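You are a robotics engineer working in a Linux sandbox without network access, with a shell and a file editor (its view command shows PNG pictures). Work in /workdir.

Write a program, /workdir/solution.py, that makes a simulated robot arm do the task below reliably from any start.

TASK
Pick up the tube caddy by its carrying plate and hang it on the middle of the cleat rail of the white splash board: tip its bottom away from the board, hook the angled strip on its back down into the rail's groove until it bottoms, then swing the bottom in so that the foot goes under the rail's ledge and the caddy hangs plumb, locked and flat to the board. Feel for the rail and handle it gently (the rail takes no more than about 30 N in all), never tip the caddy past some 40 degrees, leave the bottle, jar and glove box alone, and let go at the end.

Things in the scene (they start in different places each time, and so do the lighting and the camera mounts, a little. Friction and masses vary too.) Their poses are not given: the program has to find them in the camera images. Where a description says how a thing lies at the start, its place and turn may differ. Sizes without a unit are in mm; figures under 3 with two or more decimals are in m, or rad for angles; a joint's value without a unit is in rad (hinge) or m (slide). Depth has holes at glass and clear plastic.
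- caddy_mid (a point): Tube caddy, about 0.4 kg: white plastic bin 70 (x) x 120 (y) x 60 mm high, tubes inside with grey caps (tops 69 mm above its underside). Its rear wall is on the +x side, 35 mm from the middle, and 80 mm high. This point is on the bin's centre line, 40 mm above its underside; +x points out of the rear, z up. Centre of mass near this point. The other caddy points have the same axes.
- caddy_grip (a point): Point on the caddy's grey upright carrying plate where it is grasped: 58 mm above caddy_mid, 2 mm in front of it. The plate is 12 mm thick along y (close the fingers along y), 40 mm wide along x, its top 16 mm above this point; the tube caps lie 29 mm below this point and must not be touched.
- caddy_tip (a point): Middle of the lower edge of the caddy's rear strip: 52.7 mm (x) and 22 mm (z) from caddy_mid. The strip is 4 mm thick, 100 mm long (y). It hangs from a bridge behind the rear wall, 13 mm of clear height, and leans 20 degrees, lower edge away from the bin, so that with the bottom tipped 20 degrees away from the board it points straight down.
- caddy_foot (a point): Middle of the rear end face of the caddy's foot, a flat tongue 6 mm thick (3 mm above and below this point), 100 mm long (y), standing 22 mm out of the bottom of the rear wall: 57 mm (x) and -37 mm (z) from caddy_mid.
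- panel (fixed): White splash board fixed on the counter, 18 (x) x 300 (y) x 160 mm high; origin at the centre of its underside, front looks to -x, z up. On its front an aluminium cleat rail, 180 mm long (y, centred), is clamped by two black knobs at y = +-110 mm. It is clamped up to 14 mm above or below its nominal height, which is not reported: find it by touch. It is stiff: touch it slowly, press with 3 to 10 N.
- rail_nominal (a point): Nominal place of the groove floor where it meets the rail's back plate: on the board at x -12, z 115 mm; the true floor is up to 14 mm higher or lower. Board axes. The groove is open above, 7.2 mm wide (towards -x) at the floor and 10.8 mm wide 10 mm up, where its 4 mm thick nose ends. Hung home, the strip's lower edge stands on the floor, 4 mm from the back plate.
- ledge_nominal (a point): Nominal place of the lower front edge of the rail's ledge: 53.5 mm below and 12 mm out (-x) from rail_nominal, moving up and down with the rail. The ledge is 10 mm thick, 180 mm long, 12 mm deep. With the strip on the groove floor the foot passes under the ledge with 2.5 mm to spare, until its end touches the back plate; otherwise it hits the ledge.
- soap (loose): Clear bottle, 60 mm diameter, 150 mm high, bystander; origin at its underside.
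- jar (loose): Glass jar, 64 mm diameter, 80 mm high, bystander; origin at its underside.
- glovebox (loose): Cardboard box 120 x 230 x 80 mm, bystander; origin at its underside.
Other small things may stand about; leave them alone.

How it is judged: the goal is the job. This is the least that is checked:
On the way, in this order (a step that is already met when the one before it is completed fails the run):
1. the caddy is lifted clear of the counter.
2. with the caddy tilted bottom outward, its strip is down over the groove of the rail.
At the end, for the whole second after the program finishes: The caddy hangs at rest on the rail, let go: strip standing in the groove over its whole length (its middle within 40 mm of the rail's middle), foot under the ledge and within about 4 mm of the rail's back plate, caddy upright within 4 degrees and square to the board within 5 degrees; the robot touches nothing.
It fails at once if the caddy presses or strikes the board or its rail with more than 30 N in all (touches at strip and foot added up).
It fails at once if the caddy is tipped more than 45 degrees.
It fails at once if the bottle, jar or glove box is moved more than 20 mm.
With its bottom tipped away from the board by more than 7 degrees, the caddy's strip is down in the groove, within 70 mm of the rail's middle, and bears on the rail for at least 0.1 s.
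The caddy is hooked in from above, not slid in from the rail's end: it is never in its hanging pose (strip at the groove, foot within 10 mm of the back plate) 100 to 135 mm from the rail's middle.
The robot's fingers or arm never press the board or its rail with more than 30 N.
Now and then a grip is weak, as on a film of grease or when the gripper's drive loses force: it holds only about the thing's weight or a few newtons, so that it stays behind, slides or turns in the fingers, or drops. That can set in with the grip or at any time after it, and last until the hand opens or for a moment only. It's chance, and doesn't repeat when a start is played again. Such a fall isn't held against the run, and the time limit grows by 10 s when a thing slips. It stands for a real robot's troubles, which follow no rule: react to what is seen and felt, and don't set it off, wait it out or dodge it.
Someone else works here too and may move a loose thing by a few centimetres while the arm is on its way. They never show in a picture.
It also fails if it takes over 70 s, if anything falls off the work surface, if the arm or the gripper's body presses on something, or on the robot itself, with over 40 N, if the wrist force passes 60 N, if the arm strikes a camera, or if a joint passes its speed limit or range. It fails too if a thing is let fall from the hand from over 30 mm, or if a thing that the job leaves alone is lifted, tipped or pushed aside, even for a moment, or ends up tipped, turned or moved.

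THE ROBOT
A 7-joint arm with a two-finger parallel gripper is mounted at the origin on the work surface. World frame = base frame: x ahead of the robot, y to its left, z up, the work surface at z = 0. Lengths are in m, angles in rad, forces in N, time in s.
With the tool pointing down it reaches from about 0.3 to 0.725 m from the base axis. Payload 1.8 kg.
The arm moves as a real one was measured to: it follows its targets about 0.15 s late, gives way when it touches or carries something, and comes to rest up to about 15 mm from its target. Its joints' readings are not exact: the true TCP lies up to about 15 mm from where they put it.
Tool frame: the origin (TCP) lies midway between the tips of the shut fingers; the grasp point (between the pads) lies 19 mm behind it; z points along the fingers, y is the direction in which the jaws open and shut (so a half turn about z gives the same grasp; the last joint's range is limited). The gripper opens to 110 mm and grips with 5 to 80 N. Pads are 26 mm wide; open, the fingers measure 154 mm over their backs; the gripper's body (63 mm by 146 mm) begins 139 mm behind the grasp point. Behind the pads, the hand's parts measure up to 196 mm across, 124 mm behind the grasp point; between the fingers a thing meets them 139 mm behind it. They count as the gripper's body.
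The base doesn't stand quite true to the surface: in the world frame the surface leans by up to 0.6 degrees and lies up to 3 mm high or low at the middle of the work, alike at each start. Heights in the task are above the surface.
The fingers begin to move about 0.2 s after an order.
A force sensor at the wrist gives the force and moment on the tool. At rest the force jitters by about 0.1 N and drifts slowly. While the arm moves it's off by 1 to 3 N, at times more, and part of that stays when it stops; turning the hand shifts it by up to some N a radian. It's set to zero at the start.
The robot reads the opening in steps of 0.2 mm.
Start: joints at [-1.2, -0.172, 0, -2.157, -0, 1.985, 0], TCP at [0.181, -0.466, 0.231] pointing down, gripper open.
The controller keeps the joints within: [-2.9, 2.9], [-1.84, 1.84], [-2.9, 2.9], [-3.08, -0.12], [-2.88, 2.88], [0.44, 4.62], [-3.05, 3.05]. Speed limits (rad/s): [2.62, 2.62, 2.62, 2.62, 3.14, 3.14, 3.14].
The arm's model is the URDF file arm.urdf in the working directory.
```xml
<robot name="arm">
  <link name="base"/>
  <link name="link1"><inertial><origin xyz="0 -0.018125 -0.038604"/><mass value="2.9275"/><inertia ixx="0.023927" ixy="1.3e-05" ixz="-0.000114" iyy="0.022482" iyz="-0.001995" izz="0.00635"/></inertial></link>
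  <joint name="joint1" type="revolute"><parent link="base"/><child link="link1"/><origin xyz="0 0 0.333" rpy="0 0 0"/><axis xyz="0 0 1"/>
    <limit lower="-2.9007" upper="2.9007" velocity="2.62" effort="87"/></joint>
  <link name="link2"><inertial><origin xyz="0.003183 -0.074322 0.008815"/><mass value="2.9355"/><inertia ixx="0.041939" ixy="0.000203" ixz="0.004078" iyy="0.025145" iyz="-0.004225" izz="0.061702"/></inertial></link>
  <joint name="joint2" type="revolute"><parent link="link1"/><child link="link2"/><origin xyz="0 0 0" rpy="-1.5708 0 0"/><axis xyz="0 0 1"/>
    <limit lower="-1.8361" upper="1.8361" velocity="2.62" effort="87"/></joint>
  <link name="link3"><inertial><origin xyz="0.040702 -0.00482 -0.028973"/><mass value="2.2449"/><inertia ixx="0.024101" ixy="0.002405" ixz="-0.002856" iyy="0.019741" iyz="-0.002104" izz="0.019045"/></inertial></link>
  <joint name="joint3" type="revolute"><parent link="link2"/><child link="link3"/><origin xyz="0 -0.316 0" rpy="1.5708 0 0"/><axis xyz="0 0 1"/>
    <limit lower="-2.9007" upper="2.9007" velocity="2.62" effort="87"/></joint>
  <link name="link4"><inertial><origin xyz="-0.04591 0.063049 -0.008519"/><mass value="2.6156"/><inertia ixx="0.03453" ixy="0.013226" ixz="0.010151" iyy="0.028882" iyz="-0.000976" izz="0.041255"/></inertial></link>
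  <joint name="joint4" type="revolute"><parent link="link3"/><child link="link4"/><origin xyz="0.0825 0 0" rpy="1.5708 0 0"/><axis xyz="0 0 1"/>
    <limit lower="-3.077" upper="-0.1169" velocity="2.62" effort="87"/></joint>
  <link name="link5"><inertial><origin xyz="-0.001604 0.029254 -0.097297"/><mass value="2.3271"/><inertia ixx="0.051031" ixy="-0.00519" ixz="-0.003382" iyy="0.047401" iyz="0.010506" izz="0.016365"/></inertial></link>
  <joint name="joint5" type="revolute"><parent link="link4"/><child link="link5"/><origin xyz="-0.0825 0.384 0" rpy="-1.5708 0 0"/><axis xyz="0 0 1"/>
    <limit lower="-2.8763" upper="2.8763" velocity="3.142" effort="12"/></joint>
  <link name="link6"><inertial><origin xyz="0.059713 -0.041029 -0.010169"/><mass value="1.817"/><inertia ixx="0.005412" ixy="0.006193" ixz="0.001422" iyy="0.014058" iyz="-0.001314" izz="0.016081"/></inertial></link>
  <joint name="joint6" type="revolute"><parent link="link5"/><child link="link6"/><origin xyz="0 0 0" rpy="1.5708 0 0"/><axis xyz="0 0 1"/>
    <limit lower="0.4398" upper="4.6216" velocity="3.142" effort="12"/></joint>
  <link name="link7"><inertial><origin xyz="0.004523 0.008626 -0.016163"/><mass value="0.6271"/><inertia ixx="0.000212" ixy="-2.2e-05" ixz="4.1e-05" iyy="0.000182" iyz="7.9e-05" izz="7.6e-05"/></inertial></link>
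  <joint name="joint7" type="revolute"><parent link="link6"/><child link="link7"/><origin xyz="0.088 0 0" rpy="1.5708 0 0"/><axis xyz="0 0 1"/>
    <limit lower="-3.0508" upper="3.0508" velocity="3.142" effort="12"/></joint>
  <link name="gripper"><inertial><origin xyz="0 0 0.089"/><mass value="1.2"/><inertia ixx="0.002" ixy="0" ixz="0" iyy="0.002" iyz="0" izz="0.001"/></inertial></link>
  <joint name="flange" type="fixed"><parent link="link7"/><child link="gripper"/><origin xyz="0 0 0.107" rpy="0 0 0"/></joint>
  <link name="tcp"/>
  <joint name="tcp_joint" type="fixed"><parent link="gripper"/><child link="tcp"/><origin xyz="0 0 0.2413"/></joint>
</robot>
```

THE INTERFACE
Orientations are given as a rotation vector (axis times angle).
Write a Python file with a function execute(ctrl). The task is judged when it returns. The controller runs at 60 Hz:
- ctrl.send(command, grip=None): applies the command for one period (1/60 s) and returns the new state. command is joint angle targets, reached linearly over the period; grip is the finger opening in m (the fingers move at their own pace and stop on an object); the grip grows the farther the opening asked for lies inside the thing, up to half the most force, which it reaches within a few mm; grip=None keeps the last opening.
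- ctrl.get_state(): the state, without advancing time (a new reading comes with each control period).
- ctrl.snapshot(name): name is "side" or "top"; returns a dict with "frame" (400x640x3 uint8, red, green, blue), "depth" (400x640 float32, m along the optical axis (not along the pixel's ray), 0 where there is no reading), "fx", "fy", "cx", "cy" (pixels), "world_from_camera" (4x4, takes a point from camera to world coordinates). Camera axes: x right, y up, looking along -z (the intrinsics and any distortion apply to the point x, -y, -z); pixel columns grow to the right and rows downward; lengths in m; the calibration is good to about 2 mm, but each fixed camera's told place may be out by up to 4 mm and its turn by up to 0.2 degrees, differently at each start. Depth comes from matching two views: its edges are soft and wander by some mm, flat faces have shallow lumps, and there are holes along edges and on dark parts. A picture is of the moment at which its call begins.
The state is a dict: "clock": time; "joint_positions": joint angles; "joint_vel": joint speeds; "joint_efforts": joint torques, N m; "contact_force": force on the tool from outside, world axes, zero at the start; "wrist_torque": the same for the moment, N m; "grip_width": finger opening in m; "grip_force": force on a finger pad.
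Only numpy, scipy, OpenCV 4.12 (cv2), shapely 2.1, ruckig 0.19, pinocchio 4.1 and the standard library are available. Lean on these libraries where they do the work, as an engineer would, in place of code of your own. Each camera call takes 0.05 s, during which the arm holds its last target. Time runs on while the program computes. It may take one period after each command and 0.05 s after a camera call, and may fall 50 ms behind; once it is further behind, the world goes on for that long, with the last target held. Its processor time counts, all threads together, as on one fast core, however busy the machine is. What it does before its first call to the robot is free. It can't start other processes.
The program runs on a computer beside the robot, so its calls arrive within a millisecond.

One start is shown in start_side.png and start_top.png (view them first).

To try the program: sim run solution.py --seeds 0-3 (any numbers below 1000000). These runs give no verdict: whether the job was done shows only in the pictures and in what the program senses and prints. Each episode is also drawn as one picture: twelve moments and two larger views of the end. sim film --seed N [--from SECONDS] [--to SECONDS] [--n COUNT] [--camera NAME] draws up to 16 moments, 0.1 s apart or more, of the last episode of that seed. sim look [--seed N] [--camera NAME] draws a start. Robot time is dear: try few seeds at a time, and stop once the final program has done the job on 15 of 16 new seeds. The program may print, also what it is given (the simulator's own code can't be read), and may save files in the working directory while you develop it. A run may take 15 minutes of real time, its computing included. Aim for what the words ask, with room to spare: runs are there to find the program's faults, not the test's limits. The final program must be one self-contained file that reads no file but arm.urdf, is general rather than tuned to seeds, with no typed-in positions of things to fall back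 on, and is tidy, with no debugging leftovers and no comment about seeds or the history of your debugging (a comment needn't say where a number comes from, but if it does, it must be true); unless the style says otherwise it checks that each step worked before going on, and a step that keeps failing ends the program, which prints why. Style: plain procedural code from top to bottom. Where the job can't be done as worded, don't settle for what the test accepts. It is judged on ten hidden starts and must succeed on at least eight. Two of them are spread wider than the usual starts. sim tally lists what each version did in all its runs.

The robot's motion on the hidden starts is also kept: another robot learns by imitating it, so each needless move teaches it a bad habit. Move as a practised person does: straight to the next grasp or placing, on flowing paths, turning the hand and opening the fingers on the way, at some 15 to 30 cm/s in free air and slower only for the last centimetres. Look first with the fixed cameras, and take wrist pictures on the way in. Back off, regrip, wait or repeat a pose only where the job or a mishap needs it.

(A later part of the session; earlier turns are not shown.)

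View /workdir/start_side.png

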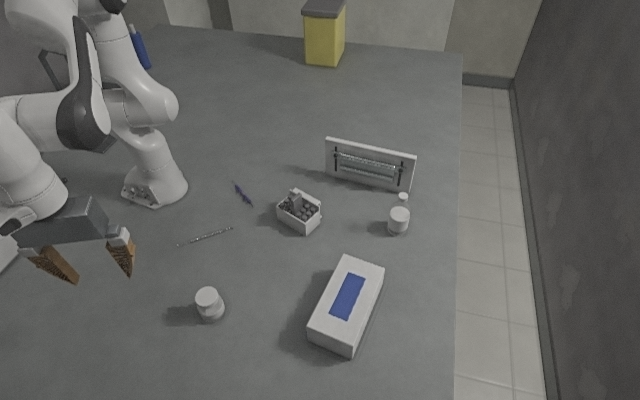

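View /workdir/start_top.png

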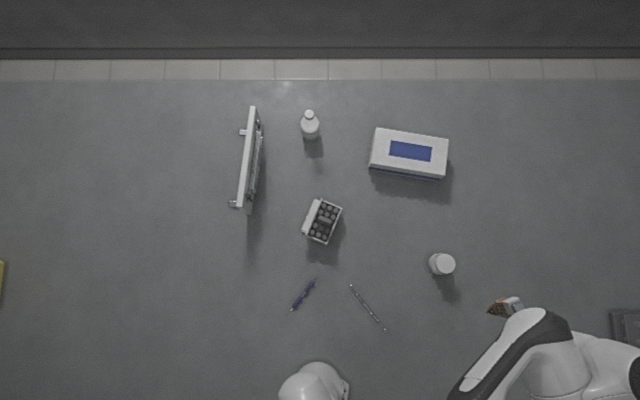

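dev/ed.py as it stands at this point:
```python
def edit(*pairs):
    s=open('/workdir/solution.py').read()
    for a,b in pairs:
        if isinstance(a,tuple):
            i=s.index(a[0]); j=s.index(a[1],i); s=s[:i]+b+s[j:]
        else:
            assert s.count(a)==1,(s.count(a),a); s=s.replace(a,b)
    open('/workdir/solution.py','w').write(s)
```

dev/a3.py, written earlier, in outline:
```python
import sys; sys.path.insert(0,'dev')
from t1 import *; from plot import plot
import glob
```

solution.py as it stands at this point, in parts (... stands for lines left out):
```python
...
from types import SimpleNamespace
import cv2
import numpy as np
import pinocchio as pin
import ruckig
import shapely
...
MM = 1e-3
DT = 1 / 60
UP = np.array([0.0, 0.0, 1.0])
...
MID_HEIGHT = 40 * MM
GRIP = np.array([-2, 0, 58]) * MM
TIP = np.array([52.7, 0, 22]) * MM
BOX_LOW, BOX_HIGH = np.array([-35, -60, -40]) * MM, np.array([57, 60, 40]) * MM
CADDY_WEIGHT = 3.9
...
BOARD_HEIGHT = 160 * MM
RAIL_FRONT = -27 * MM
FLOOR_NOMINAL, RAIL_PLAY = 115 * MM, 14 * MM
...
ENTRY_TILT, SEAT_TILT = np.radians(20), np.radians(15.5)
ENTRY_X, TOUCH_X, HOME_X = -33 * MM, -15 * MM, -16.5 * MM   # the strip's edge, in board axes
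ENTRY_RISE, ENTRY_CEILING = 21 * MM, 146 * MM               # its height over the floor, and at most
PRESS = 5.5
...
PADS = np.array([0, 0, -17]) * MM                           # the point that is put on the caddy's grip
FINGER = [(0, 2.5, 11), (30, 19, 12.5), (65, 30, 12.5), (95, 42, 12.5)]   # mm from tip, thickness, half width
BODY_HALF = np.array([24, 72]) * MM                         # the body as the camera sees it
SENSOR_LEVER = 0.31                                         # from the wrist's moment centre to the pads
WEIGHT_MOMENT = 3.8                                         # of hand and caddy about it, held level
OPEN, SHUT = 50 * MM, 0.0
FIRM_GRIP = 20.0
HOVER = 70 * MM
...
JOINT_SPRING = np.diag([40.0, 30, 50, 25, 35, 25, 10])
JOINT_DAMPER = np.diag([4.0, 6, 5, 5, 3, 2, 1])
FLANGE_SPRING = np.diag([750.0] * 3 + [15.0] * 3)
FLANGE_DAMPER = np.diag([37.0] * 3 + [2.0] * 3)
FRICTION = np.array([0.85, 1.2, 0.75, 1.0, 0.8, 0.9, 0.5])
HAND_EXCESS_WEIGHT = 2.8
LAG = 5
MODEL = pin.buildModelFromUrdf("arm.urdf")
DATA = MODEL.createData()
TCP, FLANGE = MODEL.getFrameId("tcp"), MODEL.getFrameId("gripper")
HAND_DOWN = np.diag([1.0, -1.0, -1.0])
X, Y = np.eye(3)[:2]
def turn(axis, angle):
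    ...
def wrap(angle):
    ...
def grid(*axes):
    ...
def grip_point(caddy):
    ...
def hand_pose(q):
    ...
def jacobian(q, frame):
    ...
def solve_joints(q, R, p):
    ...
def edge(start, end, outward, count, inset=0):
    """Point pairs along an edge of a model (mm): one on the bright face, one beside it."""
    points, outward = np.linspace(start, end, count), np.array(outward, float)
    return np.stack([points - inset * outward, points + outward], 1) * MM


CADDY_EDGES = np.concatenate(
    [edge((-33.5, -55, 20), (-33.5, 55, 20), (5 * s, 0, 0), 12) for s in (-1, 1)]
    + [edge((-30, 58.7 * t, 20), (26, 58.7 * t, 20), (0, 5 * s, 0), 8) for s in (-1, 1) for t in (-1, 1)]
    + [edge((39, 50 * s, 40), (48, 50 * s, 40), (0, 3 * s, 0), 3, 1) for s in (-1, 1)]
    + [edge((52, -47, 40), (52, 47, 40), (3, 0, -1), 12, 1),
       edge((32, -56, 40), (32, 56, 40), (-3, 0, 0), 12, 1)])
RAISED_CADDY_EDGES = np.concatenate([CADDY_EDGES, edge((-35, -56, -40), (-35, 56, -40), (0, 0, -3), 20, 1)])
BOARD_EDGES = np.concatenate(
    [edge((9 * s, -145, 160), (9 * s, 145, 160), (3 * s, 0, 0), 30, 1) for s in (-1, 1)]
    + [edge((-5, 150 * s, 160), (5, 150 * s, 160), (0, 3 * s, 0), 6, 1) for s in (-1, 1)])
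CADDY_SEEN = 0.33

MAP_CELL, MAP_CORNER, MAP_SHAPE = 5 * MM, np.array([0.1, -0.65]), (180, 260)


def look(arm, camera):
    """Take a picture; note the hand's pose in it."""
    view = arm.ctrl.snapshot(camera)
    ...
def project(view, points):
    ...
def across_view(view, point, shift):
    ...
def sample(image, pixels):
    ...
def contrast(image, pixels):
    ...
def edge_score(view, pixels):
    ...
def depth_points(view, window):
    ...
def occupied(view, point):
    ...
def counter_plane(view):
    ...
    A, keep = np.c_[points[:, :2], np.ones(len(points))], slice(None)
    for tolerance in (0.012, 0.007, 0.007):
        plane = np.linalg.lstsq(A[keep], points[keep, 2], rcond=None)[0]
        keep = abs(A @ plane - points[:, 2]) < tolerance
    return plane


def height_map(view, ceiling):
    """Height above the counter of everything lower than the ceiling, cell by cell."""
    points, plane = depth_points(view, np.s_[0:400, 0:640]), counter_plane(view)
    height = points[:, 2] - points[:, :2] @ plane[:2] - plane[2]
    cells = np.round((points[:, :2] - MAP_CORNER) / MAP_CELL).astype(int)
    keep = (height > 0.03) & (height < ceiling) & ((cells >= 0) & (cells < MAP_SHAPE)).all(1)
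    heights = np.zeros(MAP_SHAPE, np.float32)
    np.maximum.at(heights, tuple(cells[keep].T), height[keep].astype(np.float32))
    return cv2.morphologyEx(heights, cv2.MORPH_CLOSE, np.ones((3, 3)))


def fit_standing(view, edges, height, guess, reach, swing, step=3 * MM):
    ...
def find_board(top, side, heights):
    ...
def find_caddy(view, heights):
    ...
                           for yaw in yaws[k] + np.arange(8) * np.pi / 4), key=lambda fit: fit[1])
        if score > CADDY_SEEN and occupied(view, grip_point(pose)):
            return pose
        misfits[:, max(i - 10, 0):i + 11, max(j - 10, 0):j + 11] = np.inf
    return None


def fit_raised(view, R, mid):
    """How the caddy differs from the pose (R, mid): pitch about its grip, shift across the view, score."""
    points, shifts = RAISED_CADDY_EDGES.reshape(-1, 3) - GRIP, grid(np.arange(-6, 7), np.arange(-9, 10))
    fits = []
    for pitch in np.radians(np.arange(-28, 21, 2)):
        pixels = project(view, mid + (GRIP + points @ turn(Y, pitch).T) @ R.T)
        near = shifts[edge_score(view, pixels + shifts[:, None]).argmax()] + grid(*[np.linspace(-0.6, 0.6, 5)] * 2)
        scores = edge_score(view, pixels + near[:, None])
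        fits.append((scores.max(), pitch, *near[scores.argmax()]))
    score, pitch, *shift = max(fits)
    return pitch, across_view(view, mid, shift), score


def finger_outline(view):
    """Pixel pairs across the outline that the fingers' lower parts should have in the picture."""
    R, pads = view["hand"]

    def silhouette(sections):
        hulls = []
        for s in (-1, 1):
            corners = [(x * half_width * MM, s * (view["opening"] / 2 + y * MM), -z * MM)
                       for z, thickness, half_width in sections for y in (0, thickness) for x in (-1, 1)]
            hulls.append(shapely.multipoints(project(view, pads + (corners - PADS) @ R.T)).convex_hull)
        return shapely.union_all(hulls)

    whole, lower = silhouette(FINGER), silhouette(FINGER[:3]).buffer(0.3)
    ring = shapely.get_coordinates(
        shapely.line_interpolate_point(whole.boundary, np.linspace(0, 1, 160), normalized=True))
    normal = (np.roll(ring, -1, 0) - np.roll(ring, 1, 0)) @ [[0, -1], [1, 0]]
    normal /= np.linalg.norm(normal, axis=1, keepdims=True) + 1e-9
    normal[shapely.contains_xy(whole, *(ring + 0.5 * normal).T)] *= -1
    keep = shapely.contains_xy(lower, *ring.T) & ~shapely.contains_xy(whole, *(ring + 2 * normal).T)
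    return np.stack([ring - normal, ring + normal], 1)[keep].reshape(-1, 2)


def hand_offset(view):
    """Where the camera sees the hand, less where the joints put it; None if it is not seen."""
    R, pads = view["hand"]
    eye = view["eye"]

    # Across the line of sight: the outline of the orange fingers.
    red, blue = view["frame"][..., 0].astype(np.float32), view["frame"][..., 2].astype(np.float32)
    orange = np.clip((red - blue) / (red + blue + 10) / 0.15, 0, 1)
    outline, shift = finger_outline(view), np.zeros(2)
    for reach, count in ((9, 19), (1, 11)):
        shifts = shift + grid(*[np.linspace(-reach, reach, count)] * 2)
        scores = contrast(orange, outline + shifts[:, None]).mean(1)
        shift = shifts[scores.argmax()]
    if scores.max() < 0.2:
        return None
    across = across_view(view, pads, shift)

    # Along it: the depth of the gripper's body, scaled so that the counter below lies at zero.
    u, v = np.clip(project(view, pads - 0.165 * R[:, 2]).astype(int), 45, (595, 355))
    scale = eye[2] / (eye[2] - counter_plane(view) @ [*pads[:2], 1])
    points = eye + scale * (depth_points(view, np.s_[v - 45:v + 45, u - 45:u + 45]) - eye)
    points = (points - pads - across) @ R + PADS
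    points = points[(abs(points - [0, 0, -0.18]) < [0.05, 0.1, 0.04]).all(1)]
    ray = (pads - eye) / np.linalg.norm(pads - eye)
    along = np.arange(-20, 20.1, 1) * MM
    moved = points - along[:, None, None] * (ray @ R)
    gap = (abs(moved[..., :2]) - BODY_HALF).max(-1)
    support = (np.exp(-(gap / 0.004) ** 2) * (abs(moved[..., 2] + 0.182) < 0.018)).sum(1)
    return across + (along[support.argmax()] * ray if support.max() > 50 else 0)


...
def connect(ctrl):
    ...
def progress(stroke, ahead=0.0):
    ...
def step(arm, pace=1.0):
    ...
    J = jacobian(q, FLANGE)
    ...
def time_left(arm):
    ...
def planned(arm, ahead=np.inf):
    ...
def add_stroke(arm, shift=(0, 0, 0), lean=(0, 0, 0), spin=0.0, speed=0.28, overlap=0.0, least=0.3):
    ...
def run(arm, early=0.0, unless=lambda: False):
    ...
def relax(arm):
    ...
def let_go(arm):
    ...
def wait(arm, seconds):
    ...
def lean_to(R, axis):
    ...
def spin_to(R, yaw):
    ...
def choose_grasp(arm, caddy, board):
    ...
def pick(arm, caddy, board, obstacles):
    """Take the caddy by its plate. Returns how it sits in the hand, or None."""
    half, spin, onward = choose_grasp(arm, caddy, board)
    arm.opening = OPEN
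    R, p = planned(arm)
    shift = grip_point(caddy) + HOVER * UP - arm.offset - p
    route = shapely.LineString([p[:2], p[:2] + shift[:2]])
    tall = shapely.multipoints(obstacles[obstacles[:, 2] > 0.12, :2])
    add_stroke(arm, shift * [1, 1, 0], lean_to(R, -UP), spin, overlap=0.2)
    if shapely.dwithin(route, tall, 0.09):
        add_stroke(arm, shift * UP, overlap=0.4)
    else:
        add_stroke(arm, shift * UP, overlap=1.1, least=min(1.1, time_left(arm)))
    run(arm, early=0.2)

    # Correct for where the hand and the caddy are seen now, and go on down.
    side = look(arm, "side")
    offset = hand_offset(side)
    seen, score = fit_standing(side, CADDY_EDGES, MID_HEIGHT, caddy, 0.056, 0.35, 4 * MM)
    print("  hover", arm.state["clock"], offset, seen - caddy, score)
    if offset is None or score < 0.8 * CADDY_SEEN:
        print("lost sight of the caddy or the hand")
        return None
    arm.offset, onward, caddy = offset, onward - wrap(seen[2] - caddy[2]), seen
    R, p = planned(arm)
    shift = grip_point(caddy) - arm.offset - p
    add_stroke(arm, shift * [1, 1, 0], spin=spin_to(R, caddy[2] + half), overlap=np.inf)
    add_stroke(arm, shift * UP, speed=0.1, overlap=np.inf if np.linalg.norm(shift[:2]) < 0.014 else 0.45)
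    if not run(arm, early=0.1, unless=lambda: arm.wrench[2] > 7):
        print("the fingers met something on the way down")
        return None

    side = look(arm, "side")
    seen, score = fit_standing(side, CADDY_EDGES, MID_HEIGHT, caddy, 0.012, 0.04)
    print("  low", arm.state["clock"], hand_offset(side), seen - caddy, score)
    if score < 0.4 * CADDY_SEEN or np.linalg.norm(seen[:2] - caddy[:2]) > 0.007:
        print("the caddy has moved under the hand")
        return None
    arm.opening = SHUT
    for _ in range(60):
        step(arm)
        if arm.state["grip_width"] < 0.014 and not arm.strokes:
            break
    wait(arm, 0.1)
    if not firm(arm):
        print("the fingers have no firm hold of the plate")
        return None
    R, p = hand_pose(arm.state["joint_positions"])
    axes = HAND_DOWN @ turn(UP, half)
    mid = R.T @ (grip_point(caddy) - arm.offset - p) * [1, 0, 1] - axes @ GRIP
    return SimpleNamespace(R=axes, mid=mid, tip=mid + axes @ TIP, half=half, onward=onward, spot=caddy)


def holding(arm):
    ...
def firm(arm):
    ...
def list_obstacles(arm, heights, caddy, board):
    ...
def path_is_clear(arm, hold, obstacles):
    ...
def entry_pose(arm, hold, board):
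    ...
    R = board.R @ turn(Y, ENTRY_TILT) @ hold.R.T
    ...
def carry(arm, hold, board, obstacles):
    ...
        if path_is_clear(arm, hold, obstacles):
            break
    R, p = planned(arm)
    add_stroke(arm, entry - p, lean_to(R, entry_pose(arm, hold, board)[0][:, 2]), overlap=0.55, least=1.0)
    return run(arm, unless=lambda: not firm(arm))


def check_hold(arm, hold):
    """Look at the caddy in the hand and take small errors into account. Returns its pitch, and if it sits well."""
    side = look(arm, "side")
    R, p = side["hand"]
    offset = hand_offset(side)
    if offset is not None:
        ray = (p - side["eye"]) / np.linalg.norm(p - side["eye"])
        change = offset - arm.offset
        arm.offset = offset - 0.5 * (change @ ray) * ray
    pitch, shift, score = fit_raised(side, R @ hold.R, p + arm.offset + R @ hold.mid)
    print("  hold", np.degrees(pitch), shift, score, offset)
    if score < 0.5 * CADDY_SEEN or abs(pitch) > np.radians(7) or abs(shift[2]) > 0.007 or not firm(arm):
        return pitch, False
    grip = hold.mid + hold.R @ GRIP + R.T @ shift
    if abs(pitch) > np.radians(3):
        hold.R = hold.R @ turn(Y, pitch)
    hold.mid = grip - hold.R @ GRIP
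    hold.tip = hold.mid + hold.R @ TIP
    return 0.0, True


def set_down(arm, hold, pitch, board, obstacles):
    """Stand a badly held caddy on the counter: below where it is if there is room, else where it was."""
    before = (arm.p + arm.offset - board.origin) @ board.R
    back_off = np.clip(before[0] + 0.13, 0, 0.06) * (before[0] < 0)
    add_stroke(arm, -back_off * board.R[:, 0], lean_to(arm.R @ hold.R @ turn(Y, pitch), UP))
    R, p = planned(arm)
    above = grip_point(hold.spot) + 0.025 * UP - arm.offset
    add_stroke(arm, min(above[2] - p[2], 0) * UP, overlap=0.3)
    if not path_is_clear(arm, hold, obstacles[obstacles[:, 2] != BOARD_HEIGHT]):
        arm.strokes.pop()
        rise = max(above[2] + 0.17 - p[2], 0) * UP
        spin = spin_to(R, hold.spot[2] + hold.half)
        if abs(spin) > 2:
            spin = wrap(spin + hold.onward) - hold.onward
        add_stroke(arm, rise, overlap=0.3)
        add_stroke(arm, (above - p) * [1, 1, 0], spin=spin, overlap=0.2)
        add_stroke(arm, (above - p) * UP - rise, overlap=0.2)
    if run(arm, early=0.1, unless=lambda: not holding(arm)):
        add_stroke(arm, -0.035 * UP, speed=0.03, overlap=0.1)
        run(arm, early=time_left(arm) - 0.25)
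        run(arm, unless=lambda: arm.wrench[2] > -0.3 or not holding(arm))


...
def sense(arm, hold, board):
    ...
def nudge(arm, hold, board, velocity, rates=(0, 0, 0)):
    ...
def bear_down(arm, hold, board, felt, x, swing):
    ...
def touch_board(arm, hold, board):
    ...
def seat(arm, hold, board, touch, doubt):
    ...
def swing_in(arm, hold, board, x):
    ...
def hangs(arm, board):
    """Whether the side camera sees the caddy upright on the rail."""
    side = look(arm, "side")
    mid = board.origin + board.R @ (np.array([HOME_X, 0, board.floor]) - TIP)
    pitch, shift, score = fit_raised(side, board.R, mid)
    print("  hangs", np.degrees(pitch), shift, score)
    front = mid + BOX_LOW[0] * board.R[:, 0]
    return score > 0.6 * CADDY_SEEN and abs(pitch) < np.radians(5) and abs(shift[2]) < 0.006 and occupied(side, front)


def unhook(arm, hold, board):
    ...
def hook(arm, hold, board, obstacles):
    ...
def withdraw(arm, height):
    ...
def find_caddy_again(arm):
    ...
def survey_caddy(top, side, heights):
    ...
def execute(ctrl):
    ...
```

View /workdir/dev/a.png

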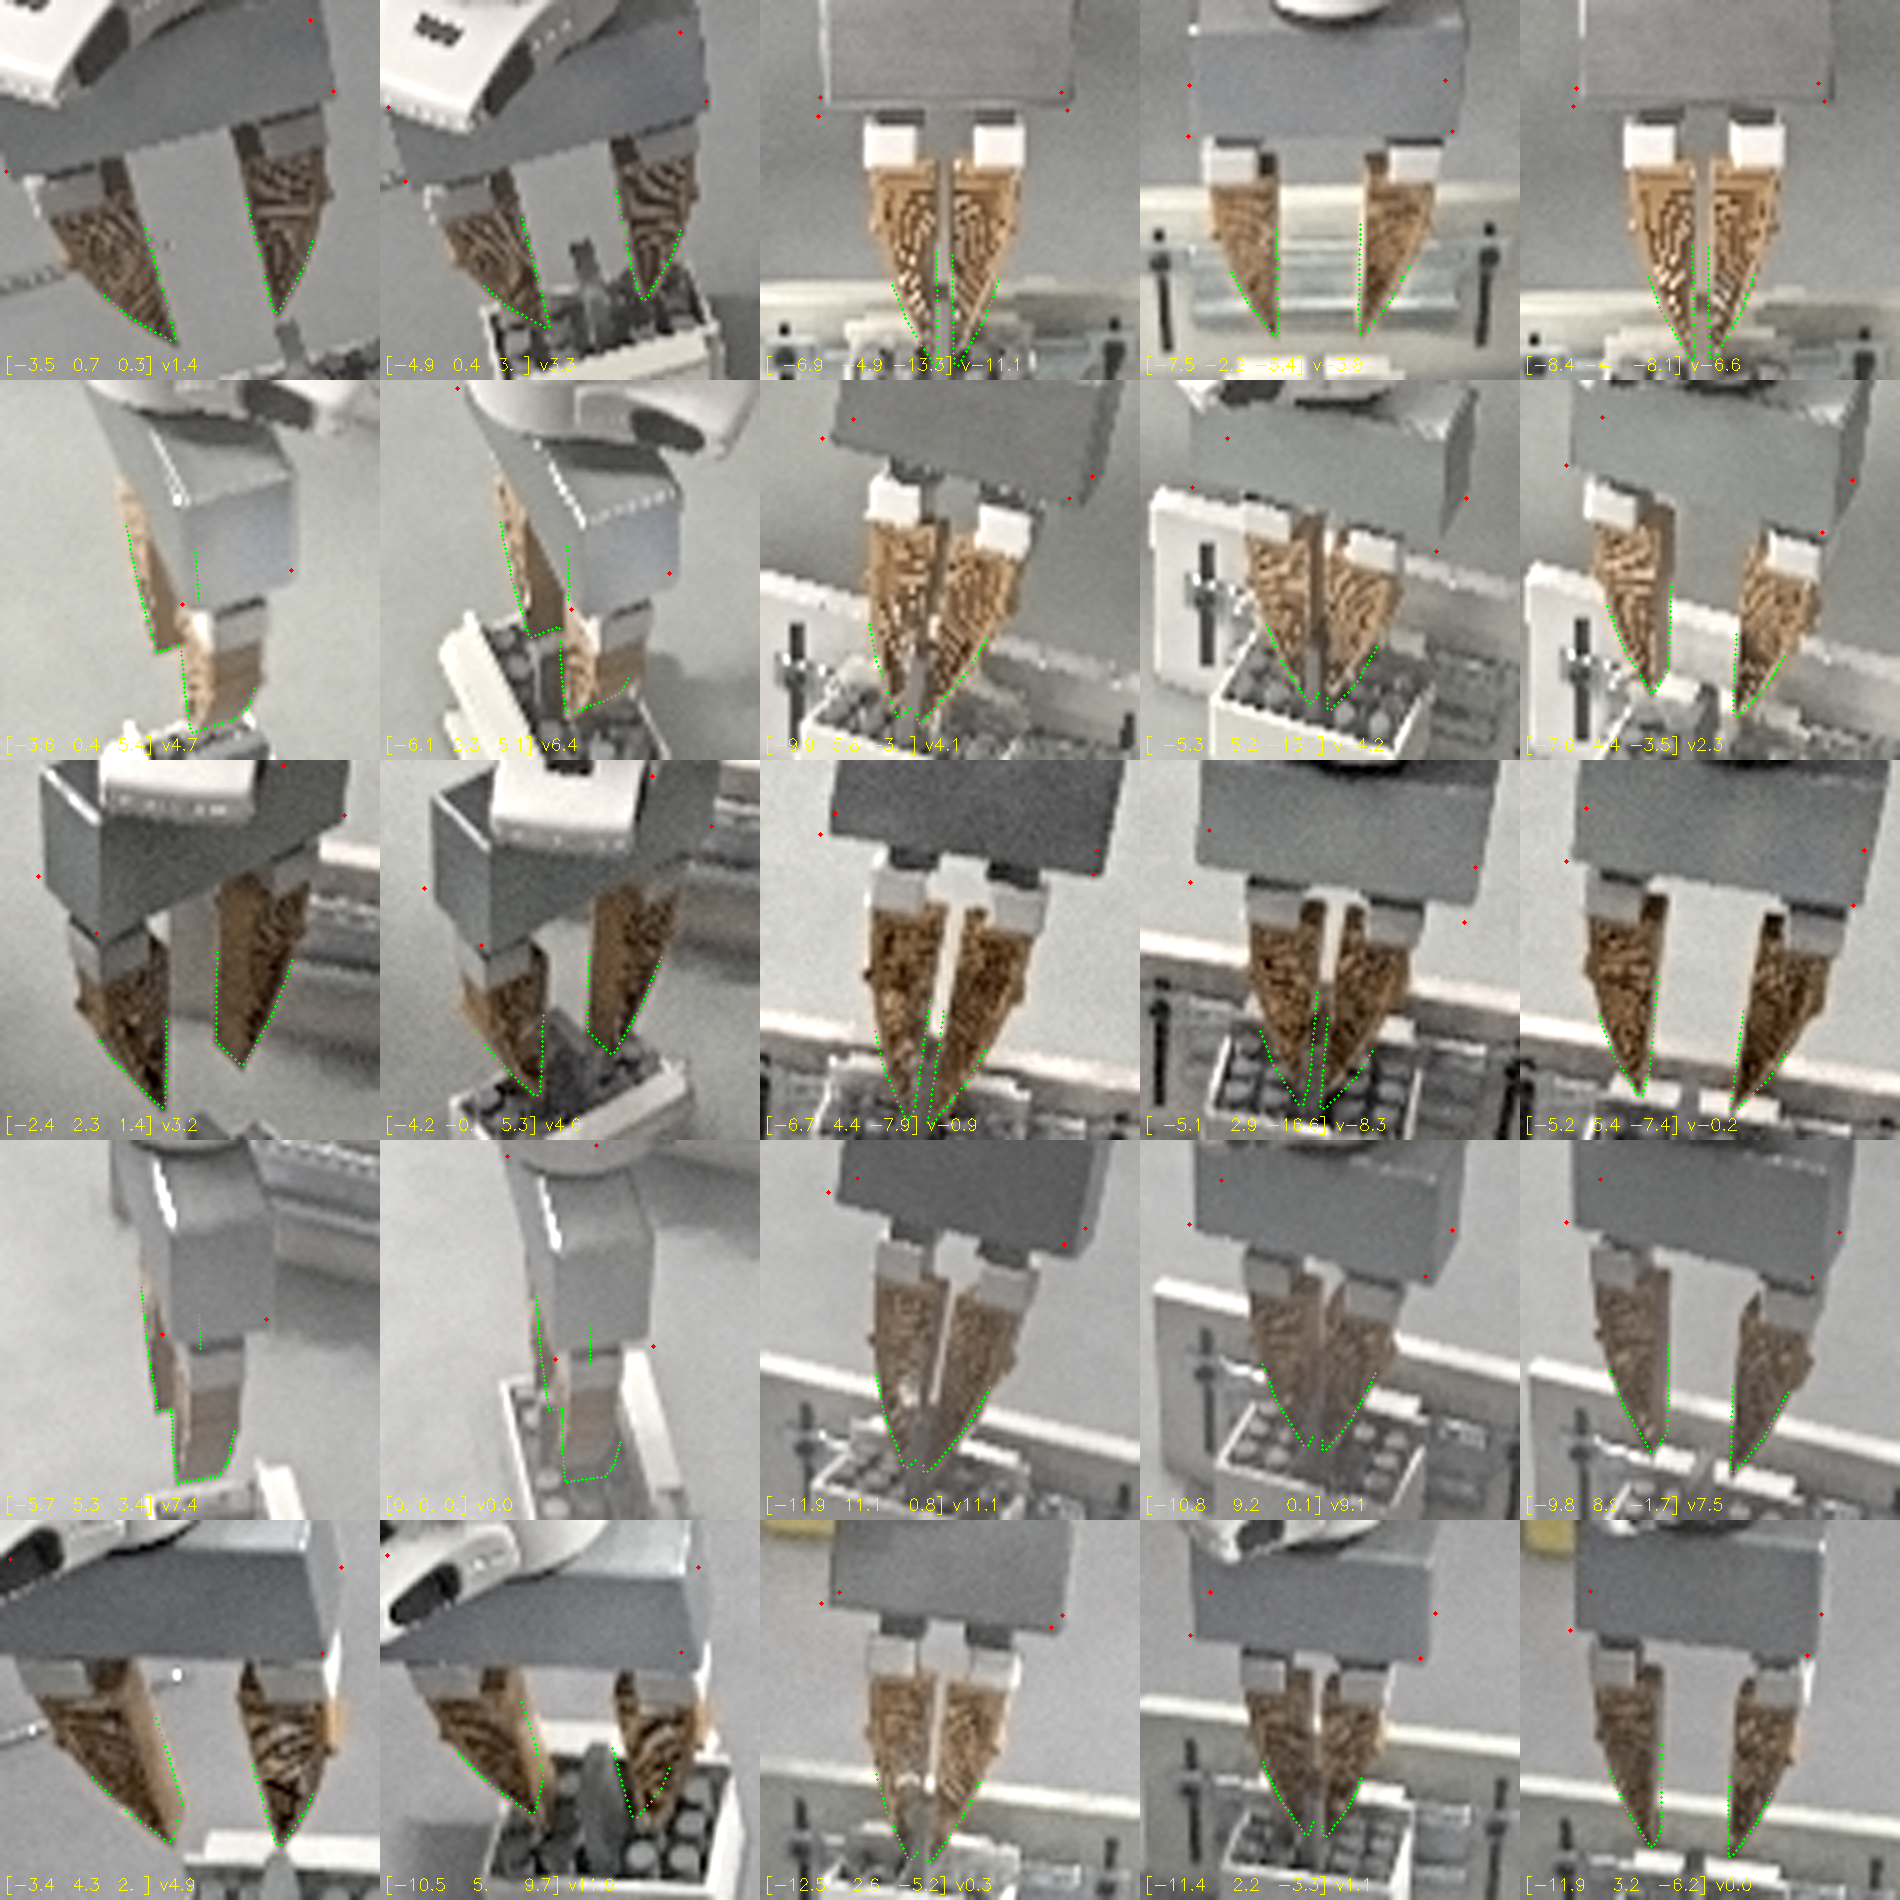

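```bash
cd /workdir; python3 - <<'E'
import sys; sys.path.insert(0,'dev')
from ed import edit
edit(
(("def fit_raised","def finger_outline"),'''def fit_raised(view, R, mid):
    """How the caddy differs from the pose (R, mid): pitch about its grip, shift across the view, and a score.

    It has its front to the camera. The edges place it; the range of its front wall has to agree.
    """
    points = np.r_[RAISED_CADDY_EDGES.reshape(-1, 3), FRONT_WALL] - GRIP
    shifts, scale, fits = grid(np.arange(-6, 7), np.arange(-8, 9)), depth_scale(view, mid), []
    for pitch in np.radians(np.arange(-28, 17, 2)):
        edges, wall = np.split(mid + (GRIP + points @ turn(Y, pitch).T) @ R.T, [-len(FRONT_WALL)])
        pixels = project(view, edges)
        near = shifts[edge_score(view, pixels + shifts[:, None]).argmax()] + grid(*[np.linspace(-0.6, 0.6, 5)] * 2)
        scores = edge_score(view, pixels + near[:, None])
        shift = near[scores.argmax()]
        ranges = scale * sample(view["depth"], np.round(project(view, wall) + shift)[None])[0]
        miss = np.median(abs(ranges - (view["eye"] - wall) @ view["R"][:, 2]))
        fits.append((scores.max() / (1 + (miss / 0.022) ** 2), pitch, *shift))
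    score, pitch, *shift = max(fits)
    return pitch, across_view(view, mid, shift), score


'''),
("CADDY_SEEN = 0.33\n","FRONT_WALL = grid([-35], np.arange(-40, 41, 10), [-20, -10, 0]) * MM\nCADDY_SEEN = 0.33\n"),
("def height_map(view, ceiling):",'''def depth_scale(view, point):
    """The factor on depth readings that puts the counter below this point at zero."""
    return view["eye"][2] / (view["eye"][2] - counter_plane(view) @ [*point[:2], 1])


def height_map(view, ceiling):'''),
('''    scale = eye[2] / (eye[2] - counter_plane(view) @ [*pads[:2], 1])
    points = eye + scale * (depth_points(view, np.s_[v - 45:v + 45, u - 45:u + 45]) - eye)
''','''    points = eye + depth_scale(view, pads) * (depth_points(view, np.s_[v - 45:v + 45, u - 45:u + 45]) - eye)
'''),
("the depth of the gripper's body, scaled so that the counter below lies at zero.","the depth of the gripper's body."),
('''    orange = np.clip((red - blue) / (red + blue + 10) / 0.15, 0, 1)
''','''    orange = (red - blue) / (red + blue + 10)
    u, v = np.clip(project(view, pads - 0.04 * R[:, 2]).astype(int), 25, (615, 375))
    plain, vivid = np.percentile(orange[v - 25:v + 25, u - 25:u + 25], [40, 95])
    orange = np.clip((orange - plain) / max(0.5 * (vivid - plain), 0.04), 0, 1)
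'''),
(("def check_hold","def set_down"),'''def check_hold(arm, hold):
    """Look at the caddy in the hand and take small errors into account. Returns its pitch, and if it sits well."""
    side = look(arm, "side")
    R, p = side["hand"]
    pitch, shift, score = fit_raised(side, R @ hold.R, p + arm.offset + R @ hold.mid)
    print("  hold", np.degrees(pitch), shift, score)
    if score < 0.35 * CADDY_SEEN:
        return 0.0, False
    if abs(pitch) > np.radians(9) or abs(shift[2]) > 0.011 or not firm(arm):
        return pitch, False
    arm.offset = arm.offset + shift
    if abs(pitch) > np.radians(5):
        grip = hold.mid + hold.R @ GRIP
        hold.R = hold.R @ turn(Y, pitch)
        hold.mid = grip - hold.R @ GRIP
        hold.tip = hold.mid + hold.R @ TIP
        add_stroke(arm, lean=-pitch * arm.R @ hold.R[:, 1])
        run(arm)
    return 0.0, True


'''),
('''    front = mid + BOX_LOW[0] * board.R[:, 0]
    return score > 0.6 * CADDY_SEEN and abs(pitch) < np.radians(5) and abs(shift[2]) < 0.006 and occupied(side, front)
''','''    return score > 0.55 * CADDY_SEEN and abs(pitch) < np.radians(5) and abs(shift[2]) < 0.006
'''),
('''    if offset is None or score < 0.8 * CADDY_SEEN:
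        print("lost sight of the caddy or the hand")
        return None
    arm.offset, onward, caddy = offset, onward - wrap(seen[2] - caddy[2]), seen
''','''    if score < 0.8 * CADDY_SEEN:
        print("the caddy is no longer seen where it stood")
        return None
    onward, caddy = onward - wrap(seen[2] - caddy[2]), seen
    if offset is not None:
        arm.offset = offset
'''),
('hand_offset(side), seen - caddy, score)\n    if score < 0.4','seen - caddy, score)\n    if score < 0.4'),
)
E
cat > dev/t6.py <<'E'
import sys,os; sys.path.insert(0,'dev')
from a3 import *
for f in sorted(glob.glob('dev/logs/*.pkl')):
    log,snaps=pickle.load(open(f,'rb')); top,side=V(snaps[0][2]),V(snaps[1][2]); b=find_board(top,side,height_map(top,.2)); B=b.R
    T=np.array([l[1]['clock'] for l in log]); home=b.origin+B@(np.array([HOME_X,0,b.floor])-TIP)
    F=lambda r:'(%3.0f z%5.1f s%.2f)'%(np.degrees(r[0]),r[1][2]*1e3,r[2])
    out=[f[-9:-4],'empty'+F(fit_raised(side,B,home))]; off=None
    for n,st,s in snaps[2:]:
        if n!='side': continue
        v=V(s,st); R,p=v['hand']; sg=np.sign(R[:,0]@B[:,0]); C=R@np.diag([sg,-sg,-1]); tilt=np.degrees(np.arccos(min(1,C[2,2]))); d=(p-b.origin)@B
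        if st['grip_width']>.03 and .15<p[2]<.21 and d[0]<-.085 or off is None:
            off=hand_offset(v); out.append('hand'+str(np.round(off*1e3,1)))
        elif st['grip_width']<.015 and tilt>15 and d[0]<-.065:
            t=time.process_time(); out.append('entry'+F(fit_raised(v,C,p+off-C@GRIP))); dt=time.process_time()-t
        elif st['grip_width']<.015 and tilt<4 and abs(d[0]+.07)<.02:
            C2=C@turn(Y,.35); out.append('slip'+F(fit_raised(v,C2,p+off-C2@GRIP))); out.append('home'+F(fit_raised(v,B,home)))
    print(*out,round(dt,3))
E
OMP_NUM_THREADS=1 OPENBLAS_NUM_THREADS=1 python3 dev/t6.py
```

```text
08834 empty(-26 z 10.3 s0.02) hand[-8.   8.7 -8. ] entry( -2 z -1.5 s0.41) slip(-20 z -0.0 s0.49) home(  2 z  2.2 s0.49) 0.026
18524 empty(-28 z 14.2 s0.01) hand[-9.6  3.8 -6. ] entry( -2 z -0.7 s0.27) slip(-20 z  0.7 s0.35) home( -2 z  0.0 s0.35) 0.02
26373 empty(-28 z 12.0 s0.01) hand[-2.5 -0.1  1.8] entry( -4 z -1.9 s0.41) slip(-22 z -0.7 s0.45) home( -2 z -1.2 s0.46) 0.02
35727 empty(-28 z 17.7 s0.02) hand[-5.1 -1.3  3. ] entry( -6 z  6.2 s0.28) slip(-22 z  5.1 s0.36) home( -2 z  0.0 s0.38) 0.02
36987 empty(-28 z  7.7 s0.02) hand[-9.4  1.7 -2.9] hand[-8.9 -0.7  0.3] entry(  0 z  0.6 s0.37) slip(-20 z -0.1 s0.44) home(  0 z -0.0 s0.45) 0.021
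39039 empty(-28 z 16.0 s0.02) hand[-7.2  3.5 -0.5] entry( -4 z -0.7 s0.54) slip(-22 z -1.2 s0.53) home( -2 z -0.8 s0.53) 0.021
41599 empty(-28 z 11.5 s0.01) hand[-2.4  2.3  1.4] entry( -4 z  1.9 s0.34) slip(-22 z  2.6 s0.49) home( -2 z -0.1 s0.52) 0.025
54683 empty(-16 z-13.9 s0.01) hand[-3.6  1.9 -4.2] entry( -4 z -4.0 s0.54) slip(-22 z -3.5 s0.56) home( -4 z -1.5 s0.48) 0.02
56981 empty(-26 z 14.9 s0.02) hand[-1.5  6.7 -3.3] entry(  0 z -0.7 s0.45) slip(-20 z -0.7 s0.48) home( -2 z -0.0 s0.45) 0.022
61488 empty(-10 z 15.5 s0.01) hand[-3.4  0.5 -2.6] entry( -4 z -1.3 s0.29) hand[-6.9 -2.2 -6.9] hand[-6.6 -3.2 -5.2] hand[-7.6 -1.9 -6.5] entry( -2 z -2.1 s0.29) hand[-6.8 -2.5 -5.9] hand[-6.9 -2.2 -6.9] hand[-7.  -1.9 -8. ] hand[-7.5 -2.3 -6.9] entry( -2 z -2.1 s0.32) slip(-22 z -0.6 s0.39) home( -2 z  0.0 s0.38) 0.019
63996 empty(-28 z 12.9 s0.01) hand[-6.6  4.5  1.6] entry( -4 z  4.2 s0.32) slip(-20 z  4.3 s0.39) home(  0 z  0.6 s0.40) 0.023
98752 empty(-28 z 18.4 s0.02) hand[-3.4  4.3  2. ] entry(  2 z -0.7 s0.26) slip(-18 z -2.8 s0.40) home( -2 z  0.8 s0.35) 0.022
```

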